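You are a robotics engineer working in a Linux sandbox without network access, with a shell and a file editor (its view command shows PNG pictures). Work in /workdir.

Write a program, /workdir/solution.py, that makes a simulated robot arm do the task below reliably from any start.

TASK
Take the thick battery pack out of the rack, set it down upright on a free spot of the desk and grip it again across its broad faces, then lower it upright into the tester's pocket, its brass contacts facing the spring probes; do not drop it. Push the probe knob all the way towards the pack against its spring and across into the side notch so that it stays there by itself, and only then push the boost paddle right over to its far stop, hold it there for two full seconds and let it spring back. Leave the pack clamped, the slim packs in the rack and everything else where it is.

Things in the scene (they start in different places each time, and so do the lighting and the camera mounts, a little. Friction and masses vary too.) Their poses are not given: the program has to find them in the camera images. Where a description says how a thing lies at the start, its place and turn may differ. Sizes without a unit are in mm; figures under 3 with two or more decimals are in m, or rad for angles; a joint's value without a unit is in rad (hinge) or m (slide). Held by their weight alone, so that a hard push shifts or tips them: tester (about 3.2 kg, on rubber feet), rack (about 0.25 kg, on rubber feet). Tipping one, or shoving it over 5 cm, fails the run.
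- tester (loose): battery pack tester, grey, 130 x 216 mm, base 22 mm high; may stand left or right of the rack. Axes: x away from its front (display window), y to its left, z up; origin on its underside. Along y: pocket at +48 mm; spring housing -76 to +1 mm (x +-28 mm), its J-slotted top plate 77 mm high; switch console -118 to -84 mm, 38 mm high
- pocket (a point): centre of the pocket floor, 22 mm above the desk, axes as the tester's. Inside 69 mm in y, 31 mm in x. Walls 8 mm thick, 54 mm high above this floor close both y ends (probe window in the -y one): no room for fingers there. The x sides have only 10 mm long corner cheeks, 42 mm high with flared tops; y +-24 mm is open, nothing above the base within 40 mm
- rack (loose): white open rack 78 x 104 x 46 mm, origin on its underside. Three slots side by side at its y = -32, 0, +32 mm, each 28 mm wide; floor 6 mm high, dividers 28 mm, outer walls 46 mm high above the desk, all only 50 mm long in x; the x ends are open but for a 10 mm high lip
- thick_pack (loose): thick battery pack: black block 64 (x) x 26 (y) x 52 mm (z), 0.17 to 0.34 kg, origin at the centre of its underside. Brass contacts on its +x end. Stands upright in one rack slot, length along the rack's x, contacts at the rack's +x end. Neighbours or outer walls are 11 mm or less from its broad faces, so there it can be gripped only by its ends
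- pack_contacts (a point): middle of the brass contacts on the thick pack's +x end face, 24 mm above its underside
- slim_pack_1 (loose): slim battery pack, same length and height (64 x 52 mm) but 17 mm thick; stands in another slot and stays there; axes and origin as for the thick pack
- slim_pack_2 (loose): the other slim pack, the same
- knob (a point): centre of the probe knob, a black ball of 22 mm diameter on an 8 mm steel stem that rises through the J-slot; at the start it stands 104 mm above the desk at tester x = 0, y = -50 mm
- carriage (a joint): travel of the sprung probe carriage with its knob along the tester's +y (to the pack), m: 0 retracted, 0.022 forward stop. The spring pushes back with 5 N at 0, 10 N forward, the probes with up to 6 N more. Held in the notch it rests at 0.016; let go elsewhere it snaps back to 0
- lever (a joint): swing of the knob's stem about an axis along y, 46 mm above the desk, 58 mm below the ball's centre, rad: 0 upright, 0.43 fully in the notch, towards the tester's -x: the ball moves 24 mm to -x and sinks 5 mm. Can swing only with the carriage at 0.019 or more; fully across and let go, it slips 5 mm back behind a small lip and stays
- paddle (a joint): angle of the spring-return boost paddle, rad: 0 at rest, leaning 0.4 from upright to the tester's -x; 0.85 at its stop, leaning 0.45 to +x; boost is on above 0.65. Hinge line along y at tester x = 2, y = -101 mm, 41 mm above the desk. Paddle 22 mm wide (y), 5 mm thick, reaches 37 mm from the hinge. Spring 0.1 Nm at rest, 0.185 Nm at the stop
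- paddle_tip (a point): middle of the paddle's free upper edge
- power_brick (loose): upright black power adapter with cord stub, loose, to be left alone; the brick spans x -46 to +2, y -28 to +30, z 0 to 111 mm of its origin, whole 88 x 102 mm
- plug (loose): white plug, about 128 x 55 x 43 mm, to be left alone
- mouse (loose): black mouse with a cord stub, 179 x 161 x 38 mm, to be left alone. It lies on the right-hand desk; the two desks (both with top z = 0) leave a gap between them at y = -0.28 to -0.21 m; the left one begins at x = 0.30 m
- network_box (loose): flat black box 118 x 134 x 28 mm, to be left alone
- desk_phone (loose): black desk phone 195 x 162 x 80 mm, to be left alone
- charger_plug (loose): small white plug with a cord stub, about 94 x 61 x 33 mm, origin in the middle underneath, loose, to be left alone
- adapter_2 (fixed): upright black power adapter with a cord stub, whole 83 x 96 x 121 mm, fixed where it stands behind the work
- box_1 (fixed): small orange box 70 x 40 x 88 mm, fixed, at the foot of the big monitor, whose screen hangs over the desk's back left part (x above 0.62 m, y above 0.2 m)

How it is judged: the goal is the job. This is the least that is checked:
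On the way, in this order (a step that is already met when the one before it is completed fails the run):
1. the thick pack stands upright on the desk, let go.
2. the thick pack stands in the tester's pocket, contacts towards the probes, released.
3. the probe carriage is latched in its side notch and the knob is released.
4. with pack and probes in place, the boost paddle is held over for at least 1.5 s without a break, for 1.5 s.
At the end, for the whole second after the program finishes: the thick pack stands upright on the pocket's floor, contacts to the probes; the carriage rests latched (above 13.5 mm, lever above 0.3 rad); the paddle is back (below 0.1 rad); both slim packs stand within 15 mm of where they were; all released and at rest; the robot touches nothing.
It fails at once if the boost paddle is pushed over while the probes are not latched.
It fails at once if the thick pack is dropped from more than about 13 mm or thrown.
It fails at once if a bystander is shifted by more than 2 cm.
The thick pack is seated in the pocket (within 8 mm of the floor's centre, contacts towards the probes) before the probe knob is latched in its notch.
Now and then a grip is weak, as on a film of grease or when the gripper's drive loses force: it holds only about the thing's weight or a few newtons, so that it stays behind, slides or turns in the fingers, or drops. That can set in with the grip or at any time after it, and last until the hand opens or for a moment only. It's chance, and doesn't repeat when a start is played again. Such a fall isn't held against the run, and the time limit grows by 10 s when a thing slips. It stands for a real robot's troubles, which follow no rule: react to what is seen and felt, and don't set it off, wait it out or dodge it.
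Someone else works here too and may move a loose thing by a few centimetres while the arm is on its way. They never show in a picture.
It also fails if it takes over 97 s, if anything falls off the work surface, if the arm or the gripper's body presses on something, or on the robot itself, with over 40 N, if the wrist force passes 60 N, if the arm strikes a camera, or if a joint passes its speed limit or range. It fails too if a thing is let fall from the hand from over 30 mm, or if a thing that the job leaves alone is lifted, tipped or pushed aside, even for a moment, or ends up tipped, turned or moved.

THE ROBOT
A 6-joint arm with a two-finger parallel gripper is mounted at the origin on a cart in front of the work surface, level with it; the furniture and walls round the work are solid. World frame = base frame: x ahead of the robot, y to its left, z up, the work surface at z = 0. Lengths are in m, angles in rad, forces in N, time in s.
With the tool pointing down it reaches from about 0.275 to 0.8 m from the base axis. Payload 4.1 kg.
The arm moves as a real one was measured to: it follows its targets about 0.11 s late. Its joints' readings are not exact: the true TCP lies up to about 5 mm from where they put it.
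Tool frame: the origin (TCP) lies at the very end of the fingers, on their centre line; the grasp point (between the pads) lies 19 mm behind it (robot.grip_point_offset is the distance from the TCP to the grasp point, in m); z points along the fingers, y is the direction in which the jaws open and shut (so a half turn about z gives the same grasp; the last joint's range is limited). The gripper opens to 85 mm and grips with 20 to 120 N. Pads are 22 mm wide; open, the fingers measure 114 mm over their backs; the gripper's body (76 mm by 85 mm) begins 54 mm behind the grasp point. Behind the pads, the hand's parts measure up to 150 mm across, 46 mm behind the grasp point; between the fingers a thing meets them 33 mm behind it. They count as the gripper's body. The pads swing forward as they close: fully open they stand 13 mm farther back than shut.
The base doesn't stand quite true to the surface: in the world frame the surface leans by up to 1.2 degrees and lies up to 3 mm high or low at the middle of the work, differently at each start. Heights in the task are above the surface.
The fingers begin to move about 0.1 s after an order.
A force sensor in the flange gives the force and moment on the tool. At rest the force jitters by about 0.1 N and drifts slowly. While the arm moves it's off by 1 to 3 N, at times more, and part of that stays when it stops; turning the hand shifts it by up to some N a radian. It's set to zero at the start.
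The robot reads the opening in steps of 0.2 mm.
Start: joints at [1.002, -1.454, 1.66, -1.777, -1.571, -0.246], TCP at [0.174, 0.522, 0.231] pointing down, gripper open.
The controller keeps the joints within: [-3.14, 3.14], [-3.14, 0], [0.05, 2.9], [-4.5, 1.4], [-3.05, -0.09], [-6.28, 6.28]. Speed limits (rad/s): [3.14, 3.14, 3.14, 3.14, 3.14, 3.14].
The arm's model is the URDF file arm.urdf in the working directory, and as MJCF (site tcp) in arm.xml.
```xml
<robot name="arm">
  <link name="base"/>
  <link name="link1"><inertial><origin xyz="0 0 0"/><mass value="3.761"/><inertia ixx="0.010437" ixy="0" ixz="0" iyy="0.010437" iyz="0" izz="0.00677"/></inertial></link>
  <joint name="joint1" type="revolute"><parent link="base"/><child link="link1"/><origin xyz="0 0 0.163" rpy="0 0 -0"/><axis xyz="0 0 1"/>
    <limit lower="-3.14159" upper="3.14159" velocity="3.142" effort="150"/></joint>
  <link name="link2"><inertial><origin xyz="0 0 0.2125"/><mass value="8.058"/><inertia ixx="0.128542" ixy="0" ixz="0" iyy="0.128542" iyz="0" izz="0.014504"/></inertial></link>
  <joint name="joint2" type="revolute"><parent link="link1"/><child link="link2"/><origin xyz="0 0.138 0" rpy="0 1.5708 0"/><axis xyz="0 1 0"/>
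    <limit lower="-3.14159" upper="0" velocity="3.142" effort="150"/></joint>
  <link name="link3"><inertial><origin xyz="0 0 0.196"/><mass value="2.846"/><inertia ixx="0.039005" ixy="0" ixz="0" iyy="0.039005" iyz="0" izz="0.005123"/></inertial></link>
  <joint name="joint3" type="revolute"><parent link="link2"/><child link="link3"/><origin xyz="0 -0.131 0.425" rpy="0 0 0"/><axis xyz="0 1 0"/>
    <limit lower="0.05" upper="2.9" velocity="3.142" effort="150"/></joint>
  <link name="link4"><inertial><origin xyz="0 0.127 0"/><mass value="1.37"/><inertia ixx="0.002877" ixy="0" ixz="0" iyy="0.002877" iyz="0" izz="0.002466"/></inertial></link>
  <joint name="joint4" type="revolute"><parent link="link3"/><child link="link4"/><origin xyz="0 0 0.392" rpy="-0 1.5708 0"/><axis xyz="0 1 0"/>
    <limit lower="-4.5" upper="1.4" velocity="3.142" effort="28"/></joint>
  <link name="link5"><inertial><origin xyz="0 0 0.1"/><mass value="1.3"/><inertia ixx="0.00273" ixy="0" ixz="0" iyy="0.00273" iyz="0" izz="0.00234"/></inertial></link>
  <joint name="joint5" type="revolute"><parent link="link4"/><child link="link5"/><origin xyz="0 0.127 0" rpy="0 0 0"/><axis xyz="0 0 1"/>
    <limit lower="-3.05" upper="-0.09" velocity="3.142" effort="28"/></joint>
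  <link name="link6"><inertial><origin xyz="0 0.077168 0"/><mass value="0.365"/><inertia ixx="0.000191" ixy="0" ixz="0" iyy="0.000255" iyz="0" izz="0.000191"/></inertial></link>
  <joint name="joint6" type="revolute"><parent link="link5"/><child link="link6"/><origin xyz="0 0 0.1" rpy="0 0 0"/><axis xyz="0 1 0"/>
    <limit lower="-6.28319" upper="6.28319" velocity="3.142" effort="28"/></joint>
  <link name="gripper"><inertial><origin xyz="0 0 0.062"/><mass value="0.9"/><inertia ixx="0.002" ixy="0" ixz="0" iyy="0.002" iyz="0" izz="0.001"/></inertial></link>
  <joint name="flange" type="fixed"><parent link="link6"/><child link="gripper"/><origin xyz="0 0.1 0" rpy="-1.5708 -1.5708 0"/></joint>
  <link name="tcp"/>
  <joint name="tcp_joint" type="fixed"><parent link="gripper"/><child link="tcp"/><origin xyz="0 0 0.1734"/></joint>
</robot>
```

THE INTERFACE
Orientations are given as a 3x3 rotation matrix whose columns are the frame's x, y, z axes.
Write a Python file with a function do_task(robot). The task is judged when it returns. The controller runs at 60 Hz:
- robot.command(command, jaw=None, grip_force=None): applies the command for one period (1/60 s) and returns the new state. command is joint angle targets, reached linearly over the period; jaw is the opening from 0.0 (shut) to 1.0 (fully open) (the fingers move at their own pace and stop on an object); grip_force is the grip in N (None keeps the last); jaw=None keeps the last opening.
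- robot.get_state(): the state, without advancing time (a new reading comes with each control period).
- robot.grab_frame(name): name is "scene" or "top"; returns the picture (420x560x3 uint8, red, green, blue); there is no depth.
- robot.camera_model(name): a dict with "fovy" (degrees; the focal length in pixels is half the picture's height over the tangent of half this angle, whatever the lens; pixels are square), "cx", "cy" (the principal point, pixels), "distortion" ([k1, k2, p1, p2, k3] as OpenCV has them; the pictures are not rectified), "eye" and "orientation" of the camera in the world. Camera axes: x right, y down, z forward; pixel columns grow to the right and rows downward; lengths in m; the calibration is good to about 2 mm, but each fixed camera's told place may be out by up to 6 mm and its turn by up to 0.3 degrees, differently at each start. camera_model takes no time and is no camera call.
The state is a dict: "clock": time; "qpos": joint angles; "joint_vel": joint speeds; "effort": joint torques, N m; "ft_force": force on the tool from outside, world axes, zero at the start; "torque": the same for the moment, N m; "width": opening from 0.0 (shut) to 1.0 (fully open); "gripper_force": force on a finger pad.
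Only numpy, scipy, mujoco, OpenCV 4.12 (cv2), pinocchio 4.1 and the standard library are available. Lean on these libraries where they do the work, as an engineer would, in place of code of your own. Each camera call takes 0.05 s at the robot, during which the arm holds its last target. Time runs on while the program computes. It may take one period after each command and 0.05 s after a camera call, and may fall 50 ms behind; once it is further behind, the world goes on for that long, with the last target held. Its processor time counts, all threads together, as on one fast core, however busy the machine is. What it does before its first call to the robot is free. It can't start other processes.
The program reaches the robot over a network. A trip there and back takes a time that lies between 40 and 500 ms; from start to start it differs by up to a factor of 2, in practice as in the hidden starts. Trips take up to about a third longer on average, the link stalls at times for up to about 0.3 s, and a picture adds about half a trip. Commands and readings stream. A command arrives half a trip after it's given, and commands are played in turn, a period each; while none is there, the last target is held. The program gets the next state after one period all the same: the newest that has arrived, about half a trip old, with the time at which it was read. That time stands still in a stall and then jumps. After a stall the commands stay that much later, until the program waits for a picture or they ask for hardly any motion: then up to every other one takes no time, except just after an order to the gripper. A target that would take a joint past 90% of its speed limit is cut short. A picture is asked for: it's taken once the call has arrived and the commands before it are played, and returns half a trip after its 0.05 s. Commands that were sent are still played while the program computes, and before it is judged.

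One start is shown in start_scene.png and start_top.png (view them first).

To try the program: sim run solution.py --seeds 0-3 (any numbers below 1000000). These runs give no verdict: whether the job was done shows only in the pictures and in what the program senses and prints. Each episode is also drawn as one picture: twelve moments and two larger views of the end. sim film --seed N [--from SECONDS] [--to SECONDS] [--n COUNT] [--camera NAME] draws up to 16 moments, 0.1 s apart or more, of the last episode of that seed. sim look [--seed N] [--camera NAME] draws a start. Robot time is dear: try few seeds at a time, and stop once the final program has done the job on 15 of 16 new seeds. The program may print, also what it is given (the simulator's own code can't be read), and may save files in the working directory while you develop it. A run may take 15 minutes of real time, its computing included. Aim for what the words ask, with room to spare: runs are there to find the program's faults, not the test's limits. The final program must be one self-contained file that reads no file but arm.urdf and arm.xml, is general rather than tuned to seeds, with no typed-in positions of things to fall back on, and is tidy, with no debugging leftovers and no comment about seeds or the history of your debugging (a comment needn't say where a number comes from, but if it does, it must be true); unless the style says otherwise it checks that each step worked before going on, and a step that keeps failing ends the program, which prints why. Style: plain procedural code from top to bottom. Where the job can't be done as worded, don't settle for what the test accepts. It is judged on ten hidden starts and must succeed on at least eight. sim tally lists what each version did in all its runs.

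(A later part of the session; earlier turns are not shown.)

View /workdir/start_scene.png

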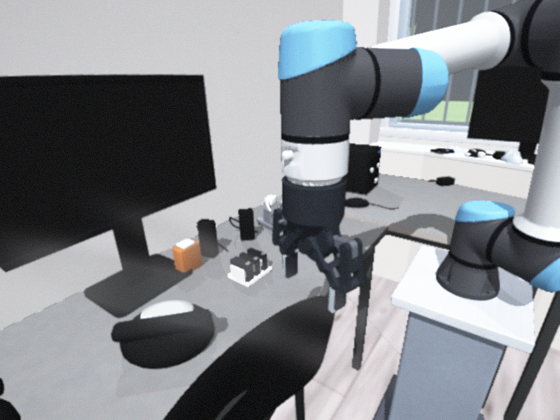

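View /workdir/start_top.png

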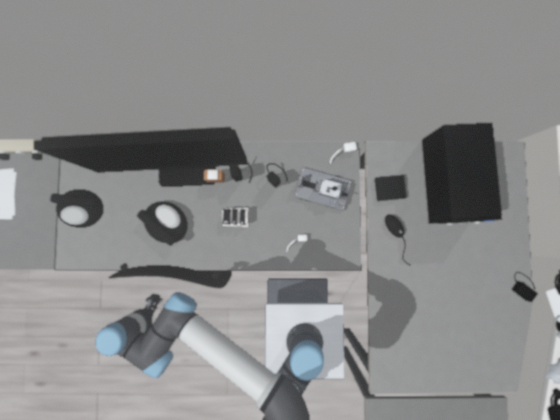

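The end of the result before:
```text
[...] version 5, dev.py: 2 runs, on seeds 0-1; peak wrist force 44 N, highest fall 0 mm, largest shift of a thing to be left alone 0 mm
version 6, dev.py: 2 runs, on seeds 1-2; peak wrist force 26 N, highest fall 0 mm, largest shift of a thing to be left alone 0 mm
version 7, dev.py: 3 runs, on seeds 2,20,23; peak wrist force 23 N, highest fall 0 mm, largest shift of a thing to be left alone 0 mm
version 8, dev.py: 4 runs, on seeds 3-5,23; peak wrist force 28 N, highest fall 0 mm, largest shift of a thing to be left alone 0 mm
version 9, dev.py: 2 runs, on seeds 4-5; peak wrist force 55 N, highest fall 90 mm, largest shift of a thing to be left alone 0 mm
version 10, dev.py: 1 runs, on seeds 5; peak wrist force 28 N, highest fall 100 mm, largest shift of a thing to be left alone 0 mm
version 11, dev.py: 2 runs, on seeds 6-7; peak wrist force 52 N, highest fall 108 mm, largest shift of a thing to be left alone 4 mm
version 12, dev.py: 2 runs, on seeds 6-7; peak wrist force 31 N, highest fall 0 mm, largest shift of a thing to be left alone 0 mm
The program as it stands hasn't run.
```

```bash
cd /workdir && cat -n solution.py | sed -n '733,926p'
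```

```text
   733	def sight_cap(arm, world):
   734	    """Compare where the arm says its blue wrist cap is with where the top camera sees it."""
   735	    cap = tcp_now(arm) + CAP_HEIGHT * UP
   736	    corner = np.int32(project(world.top, cap)[0]) - 26
   737	    crop = arm.robot.grab_frame("top")[corner[1]:corner[1] + 53, corner[0]:corner[0] + 53].astype(np.float32)
   738	    blue = cv2.resize(crop[..., 2] - crop[..., 0], None, fx=4, fy=4, interpolation=cv2.INTER_CUBIC)
   739	    inside, outside = np.median(blue[90:122, 90:122]), np.percentile(blue, 30)
   740	    if inside - outside < 10:
   741	        raise Setback("the wrist cap is not to be seen")
   742	    outlines = cv2.findContours(np.uint8(blue > (inside + outside) / 2), cv2.RETR_EXTERNAL, cv2.CHAIN_APPROX_NONE)[0]
   743	    outline = max(outlines, key=lambda c: cv2.pointPolygonTest(c, (106, 106), True))
   744	    rim = unproject(world.top, (outline + 0.5) / 4 - 0.5 + corner, cap[2])[:, :2]
   745	    # On the side nearer the camera the cap's blue flank shows as well, so that side is left out.
   746	    rim = rim[(rim - rim.mean(0)) @ (cap - world.top.eye)[:2] > -0.04 * CAP_RADIUS]
   747	    seen = least_squares(lambda c: np.linalg.norm(rim - c, axis=1) - CAP_RADIUS, cap[:2], loss="soft_l1", f_scale=MM / 2).x
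   748	    print("cap", cap[:2], (cap[:2] - seen) / MM, round(inside - outside))
   749	    world.sightings += list(zip(offset_terms(seen, at_cap=True), cap[:2] - seen))
   750	
   751	
   752	def offset_terms(place, at_cap=False):
   753	    """How the x and y offsets from camera to arm depend on unknowns of unit spread.
   754	
   755	    These are a shift, a turn, a stretch, and a lean between the desk and the height of the cap.
   756	    """
   757	    x, y = 0.005 * (place[:2] - WORK_MIDDLE)
   758	    lean = 1.5 * MM * at_cap
   759	    return np.array([[8 * MM, 0, -y, x, lean, 0], [0, 8 * MM, x, y, 0, lean]])
   760	
   761	
   762	def estimate(observations, size, noise):
   763	    """The likeliest values of unknowns of unit spread, and their covariance, from (terms, value) pairs."""
   764	    terms = np.reshape([terms for terms, _ in observations], (-1, size)) / noise
   765	    spread = np.linalg.inv(np.eye(size) + terms.T @ terms)
   766	    return spread @ terms.T @ np.array([value for _, value in observations]) / noise, spread
   767	
   768	
   769	def surface(world, place):
   770	    """The desk's height at a place, from the touches so far, and how far that may be out."""
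   771	    def terms(point):
   772	        return np.r_[3.5 * MM, 0.01 * (point[:2] - WORK_MIDDLE)]
   773	
   774	    plane, spread = estimate([(terms(point), point[2]) for point in world.touches], 3, MM)
   775	    return terms(place) @ plane, 2.5 * MM + 2.4 * np.sqrt(terms(place) @ spread @ terms(place))
   776	
   777	
   778	def levelled(world, seen):
   779	    """A place found on the plane z = 0, moved along its ray on to the desk as it really lies."""
   780	    level = surface(world, seen)[0]
   781	    return np.r_[seen[:2] + (world.top.eye - seen)[:2] * level / world.top.eye[2], seen[2] + level]
   782	
   783	
   784	def for_arm(world, pose, x=0.0, y=0.0, z=0.0):
   785	    """Where the arm has to go for a point on a thing that the top camera sees at `pose`."""
   786	    point = levelled(world, to_world(pose, x, y, z))
   787	    return point + np.r_[offset_terms(point) @ estimate(world.sightings, 6, 1.2 * MM)[0], 0]
   788	
   789	
   790	def check_unmoved(arm, world, thing, name):
   791	    """From above a thing the arm hides it, so the scene camera tells whether it is still in place."""
   792	    reach = 12
   793	    rows, cols = area = window(world.scene, thing.model, thing.pose, 4)
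   794	    mask = cv2.dilate(np.uint8(soften(world.scene, cv2.compare(draw(world.scene, thing.model, thing.pose, area), 0, cv2.CMP_GT)) > 128),
   795	                      np.ones((5, 5)))
   796	    before = edge_field(world.scene_image[area]) * mask[..., None]
   797	    now = grey(arm.robot.grab_frame("scene"))[rows.start - reach:rows.stop + reach, cols.start - reach:cols.stop + reach]
   798	    _, score, _, at = cv2.minMaxLoc(cv2.matchTemplate(edge_field(now), before, cv2.TM_CCORR) / np.sum(before ** 2))
   799	    print("unmoved?", name, round(score, 2), np.subtract(at, reach))
   800	    if at != (reach, reach) or score < 0.35:
   801	        raise Setback(f"the {name} has been moved")
   802	
   803	
   804	# ---------------------------------------------------------------- the steps
   805	
   806	def hover(arm, position, yaw):
   807	    """Go over a place, at travel height if it is far or something is carried, then down to it."""
   808	    if position[0] > 0.62 and position[1] > 0.16:
   809	        raise Setback("the monitor hangs over that place")
   810	    z = TRAVEL_Z if np.linalg.norm(position[:2] - arm.hand[:2]) > 0.11 or holding(arm) else position[2]
   811	    rise(arm, z)
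   812	    check_held(arm)
   813	    move(arm, np.r_[position[:2], max(position[2], z)], yaw, speed=0.35 if holding(arm) else 0.6)
   814	    check_held(arm)
   815	    if position[2] < z:
   816	        move(arm, position)
   817	    settle(arm)
   818	
   819	
   820	def touch_top(arm, world, height, sure=True):
   821	    """Lower the shut fingers on to something of a known height, and so learn the desk's height there.
   822	
   823	    Unless sure of what is there, the fingers feel their way right from where they are.
   824	    """
   825	    level, doubt = surface(world, arm.hand)
   826	    if sure:
   827	        shift(arm, (level + height + doubt + MM - arm.hand[2]) * UP)
   828	    touch = feel_down(arm, [(level + height + doubt, FEEL_SPEED), (level + height - doubt, TOUCH_SPEED)])
   829	    if touch is None or touch.z > level + height + doubt + MM:
   830	        raise Setback("the top of the pack is not where it should be")
   831	    world.touches.append(np.r_[arm.hand[:2], touch.z - height])
   832	    shift(arm, 3 * MM * UP)
   833	    return touch.z
   834	
   835	
   836	def grip_from_above(arm, top, height, width, force):
   837	    """With the shut fingers just over the pack's `top`: open them, go down round it and grip."""
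   838	    gap = min(width + 36 * MM, FULL_OPENING)
   839	    open_jaw(arm, gap)
   840	    drawn_back = 13 * MM * (gap / FULL_OPENING) ** 3
   841	    shift(arm, (top + 2 * MM - drawn_back - arm.hand[2]) * UP)
   842	    if feel_down(arm, [(top - drawn_back - 3 * MM, FEEL_SPEED)]):
   843	        raise Setback("the open fingers landed on something")
   844	    arm.hang = max(height - GRIP_DEPTH, 3 * MM)
   845	    move(arm, np.r_[arm.hand[:2], top - height + arm.hang])
   846	    settle(arm)
   847	    grip(arm, width, force)
   848	
   849	
   850	def take_from_rack(arm, world):
   851	    def above_pack(z):
   852	        return for_arm(world, world.rack.pose, 0, world.slot * SLOT_PITCH, z)
   853	
   854	    set_jaw(arm, 0)
   855	    hover(arm, above_pack(0.085), nearest_turn(world.rack.pose[2], 0, np.pi))
   856	    sight_cap(arm, world)
   857	    check_unmoved(arm, world, world.rack, "rack")
   858	    move(arm, above_pack(0.073))
   859	    grip_from_above(arm, touch_top(arm, world, RACK_FLOOR + PACK_HEIGHT), PACK_HEIGHT, PACK_LENGTH, 40)
   860	    world.contacts = world.rack.pose[2] - arm.hand[3]
   861	    lift(arm)
   862	
   863	
   864	def lower_to_desk(arm, world):
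   865	    """Lower the held pack until it rests on the desk, and let go."""
   866	    level, doubt = surface(world, arm.hand)
   867	    z = level + arm.hang
   868	    touch = feel_down(arm, [(z + doubt, FEEL_SPEED), (z - doubt - 2 * MM, TOUCH_SPEED)])
   869	    open_jaw(arm, min(arm.held_width + 30 * MM, FULL_OPENING))
   870	    if touch is None:
   871	        raise Setback("the pack did not meet the desk")
   872	
   873	
   874	def put_down(arm, world, spot, yaw):
   875	    """Carry the pack to a spot and set it down, allowing for its having slid down in the fingers."""
   876	    level, doubt = surface(world, spot)
   877	    hover(arm, np.r_[spot, level + doubt + arm.hang + 27 * MM], nearest_turn(yaw, MIDDLE_YAW))
   878	    lower_to_desk(arm, world)
   879	
   880	
   881	def stand_on_desk(arm, world, spot):
   882	    """Stand the held pack on the desk, turned much as it will be in the pocket."""
   883	    # Edges that run along the top camera's pixel rows can't be located finely: keep them slanted.
   884	    slant = nearest_turn(world.tester.pose[2], 0, np.pi / 2)
   885	    facing = world.tester.pose[2] - slant + np.copysign(max(abs(slant), 0.2), slant) - np.pi / 2
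   886	    world.centred = arm.held_width > PACK_HEIGHT
   887	    put_down(arm, world, spot, facing - world.contacts)
   888	    world.put_at = np.r_[spot, facing]
   889	
   890	
   891	def turn_over(arm, world, pack):
   892	    """Give a fallen pack a quarter turn towards upright: move it to a roomy spot, then roll the hand over it."""
   893	    axes = rot_z(pack.pose[2]) @ pack.model.posture
   894	    hinge = np.cross(axes[:, 2], UP) if abs(axes[2, 2]) < 0.5 else axes[:, 0]
   895	    width, length, height = (np.abs(direction @ axes) @ PACK_SIZE for direction in (hinge, np.cross(UP, hinge), UP))
   896	    spot = find_free_spot(world, leaning_over=pack)
   897	    hinge_yaw = np.arctan2(hinge[1], hinge[0])
   898	    yaw = nearest_turn(hinge_yaw, MIDDLE_YAW, np.pi)
   899	    set_jaw(arm, 0)
   900	    hover(arm, for_arm(world, pack.pose, z=height + 32 * MM), yaw)
   901	    grip_from_above(arm, touch_top(arm, world, height, sure=False), height, width, 40)
   902	    lift(arm)
   903	    # With the jaws pointing away from the base, the hand leans to the sides, where the wrist has room.
   904	    put_down(arm, world, spot, np.arctan2(spot[1], spot[0]))
   905	    lean = np.pi / 4 * np.sign(np.cos(hinge_yaw - yaw))
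   906	    level = arm.hand[2] - arm.hang
   907	    beyond_centre = 31 * MM - np.sqrt(0.5) * (length + height) / 2
   908	    move(arm, np.r_[spot, level + height / 2] + beyond_centre * hand_axes(arm.hand[3], -lean)[:, 2], tilt=-lean)
   909	    settle(arm)
   910	    grip(arm, width, 40)
   911	    arm.hang = length / 2 - np.sqrt(0.5) * beyond_centre
   912	    shift(arm, 25 * MM * UP)
   913	    move(arm, np.r_[spot, level + arm.hang + 16 * MM], tilt=lean)
   914	    check_held(arm)
   915	    lower_to_desk(arm, world)
   916	    shift(arm, -50 * MM * hand_axes(*arm.hand[3:])[:, 2] + 20 * MM * UP)
   917	    move(arm, np.r_[spot, TRAVEL_Z])
   918	
   919	
   920	def grip_across(arm, world, pack):
   921	    set_jaw(arm, 0)
   922	    hover(arm, for_arm(world, pack.pose, z=0.075), nearest_turn(pack.pose[2] + np.pi / 2, MIDDLE_YAW, np.pi))
   923	    sight_cap(arm, world)
   924	    check_unmoved(arm, world, pack, "pack")
   925	    place, facing = for_arm(world, pack.pose)[:2], pack.pose[2]
   926	    put_at, world.put_at = world.put_at, None
```

```bash
cd /workdir && cat an.py t9.py; python -c "
from an import *
d=load(18891)
for n,c in d['cams'].items(): print(n,c['eye'],c['fovy'],np.round(np.array(c['orientation'])[:,2],2))
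for t,s in d['notes']: print(round(t,1),s[:150])
"
```

View /workdir/start_scene.png

View /workdir/start_top.png

```text
import pickle,cv2,numpy as np,mujoco,sys
np.set_printoptions(precision=4,suppress=True,linewidth=200)
M=mujoco.MjModel.from_xml_path('arm.xml'); D=mujoco.MjData(M)
def fk(q):
    D.qpos[:]=q; mujoco.mj_kinematics(M,D); return D.site_xpos[0].copy(), D.site_xmat[0].reshape(3,3).copy()
def load(k): return pickle.load(open('data/r%s.pkl'%k,'rb'))
def trace(d,t0,t1,step=3,R=np.eye(3),o=np.zeros(3)):
    L=[l for l in d['log'] if t0<=l[3]['clock']<=t1]
    for q,j,g,s in L[::step]:
        print('%.2f'%s['clock'],((fk(q)[0]-o)@R*1e3).round(1),((fk(s['qpos'])[0]-o)@R*1e3).round(1),'F',(s['ft_force']@R).round(1),'M',(s['torque']@R).round(2),'w %.1f'%(s['width']*85),'g %.0f'%s['gripper_force'],j)
import types
sys.modules['program']=types.SimpleNamespace(Setback=Exception)
import solution as S, pickle
from an import *
from types import SimpleNamespace as NS
d=pickle.load(open('data/p01.pkl','rb')); t=S.make_camera(d['cams']['top'],1,.5); c=S.make_camera(d['cams']['scene'],1,.5)
for a,b in(((246,163),(229,178)),((233,133),(219,58))):
    print(min(((np.linalg.norm(S.unproject(t,a,z)-S.unproject(c,b,z)),z,S.unproject(t,a,z)) for z in np.arange(.05,.8,.003)),key=lambda x:x[0]))
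def W(k):
    d=load(k); w=NS(top=S.make_camera(d['cams']['top'],1.,.56),scene=S.make_camera(d['cams']['scene'],.7,0),tester=None,loaded=False,latched=False,put_at=None)
    looks=[(a[1],b[1]) for a,b in zip(d['shots'],d['shots'][1:]) if a[0]=='top' and b[0]=='scene' and S.tcp_pose(a[2]['qpos'])[0][2]>.17]
    def use(j): w.top_image,w.scene_image=map(S.grey,looks[j]); w.plan=S.plan_view(w.top,w.top_image,.055); S.find_tester(w)
    use(0); S.find_rack(w); return w,use
if __name__=='__main__':
  w,use=W(7699); use(-1); S.still_in_rack(w); f=S.find_pack(w,np.array([.52,.22])); print(f.pose,f.model.posture)
  S.print=lambda *a:None
  for k in(71352,69957,67647,48876):
    w,use=W(k); r=[]
    for j in(0,-1):
        use(j); f=S.fit(w.top,w.top_image,S.tester_model(True),w.tester.pose); r.append(S.lightness(w,f.shade['tag'])-S.lightness(w,f.shade['pack']))
    print(k,r)
scene [-0.0171  0.8095  0.4621] 68.32940763461119 [ 0.58 -0.73 -0.36]
top [0.4619 0.0941 1.3938] 63.20561114674028 [ 0.06 -0.01 -1.  ]
1.6 tester [ 0.4542  0.2104 -0.1976] 0.89 0.66
1.8 opinions [0.88 0.55 0.88] [0.94 0.48 0.95] [0.5  0.52 0.51]
1.8 rack [ 0.5676 -0.1603  0.0089] 0 0.93
1.9 in rack? [ 0.5675 -0.1602  0.0164] [np.float64(0.93), np.float64(0.48)]
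1.9 spot 0.412 -0.082 0.106
4.3 cap [ 0.5674 -0.1601] [-1.3673 -3.2327] 57
4.5 unmoved? rack 0.55 [0 0]
6.9 touch 0.0581 [-3.8275  2.0696 13.8536  0.56    1.1047  0.0092]
16.0 touch 0.0177 [-4.8402  1.9738 22.7561  1.2294  1.3502  0.1314]
18.1 tester [ 0.4542  0.2104 -0.1983] 0.89 0.66
18.2 in rack? [ 0.5676 -0.1592  0.0019] [np.float64(0.39), np.float64(0.96)]
18.2 pack [ 0.4157 -0.0807 -1.7934] 0.98 0.2 {'desk': 164, 'brass': 172, 'label': 192, 'pack': 79, 'pack side': 21, 'tag': 173}
20.6 cap [ 0.4143 -0.0836] [-0.795  -1.9818] 57
20.7 unmoved? pack 0.86 [0 0]
20.7 pack error [-0.0005 -0.0028] -0.022621982681841457
22.7 touch 0.0506 [-3.0092  3.2832 21.3336  1.0287  0.8855 -0.005 ]
29.2 cap [0.4632 0.2555] [ 1.806  -1.6347] 55
29.3 unmoved? tester 0.65 [0 0]
32.9 touch 0.0832 [-4.6518 -1.6051 17.3235 -0.4376  1.2158 -0.0174]
32.9 aside [-0.0017 -0.001   0.    ] [-4.2445 -2.4899 17.3235] [-0.6685  1.1058 -0.0174]
33.3 unmoved? tester 0.53 [0 0]
36.7 touch 0.0455 [-4.7876 -1.4823 17.512  -0.387   1.1018 -0.0065]
39.1 touch 0.0795 [-3.7373 -2.4982 14.8343 -0.5967  1.068   0.0047]
39.3 knob [108, 186, 213]
41.2 unmoved? tester 0.61 [0 0]
45.8 knob stop True 0.021370165745856342 18.097056906352325 20.58908440341455
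49.1 swing 0.030759643286764126
50.2 eased 0.00723607788693093
52.2 tester [ 0.4532  0.2101 -0.178 ] 0.79 0.98
52.2 knob [200, 156, 82]
52.2 knob [200, 156, 82]
53.7 unmoved? tester 0.87 [0 0]
58.7 paddle stop True 0.008033195020746892 8.724169045739817
61.0 hold 10.556972181671352 17.92251007817363
63.4 tester [ 0.453   0.2101 -0.1754] 0.79 0.98
63.5 knob [201, 156, 81]
63.5 Done.
```

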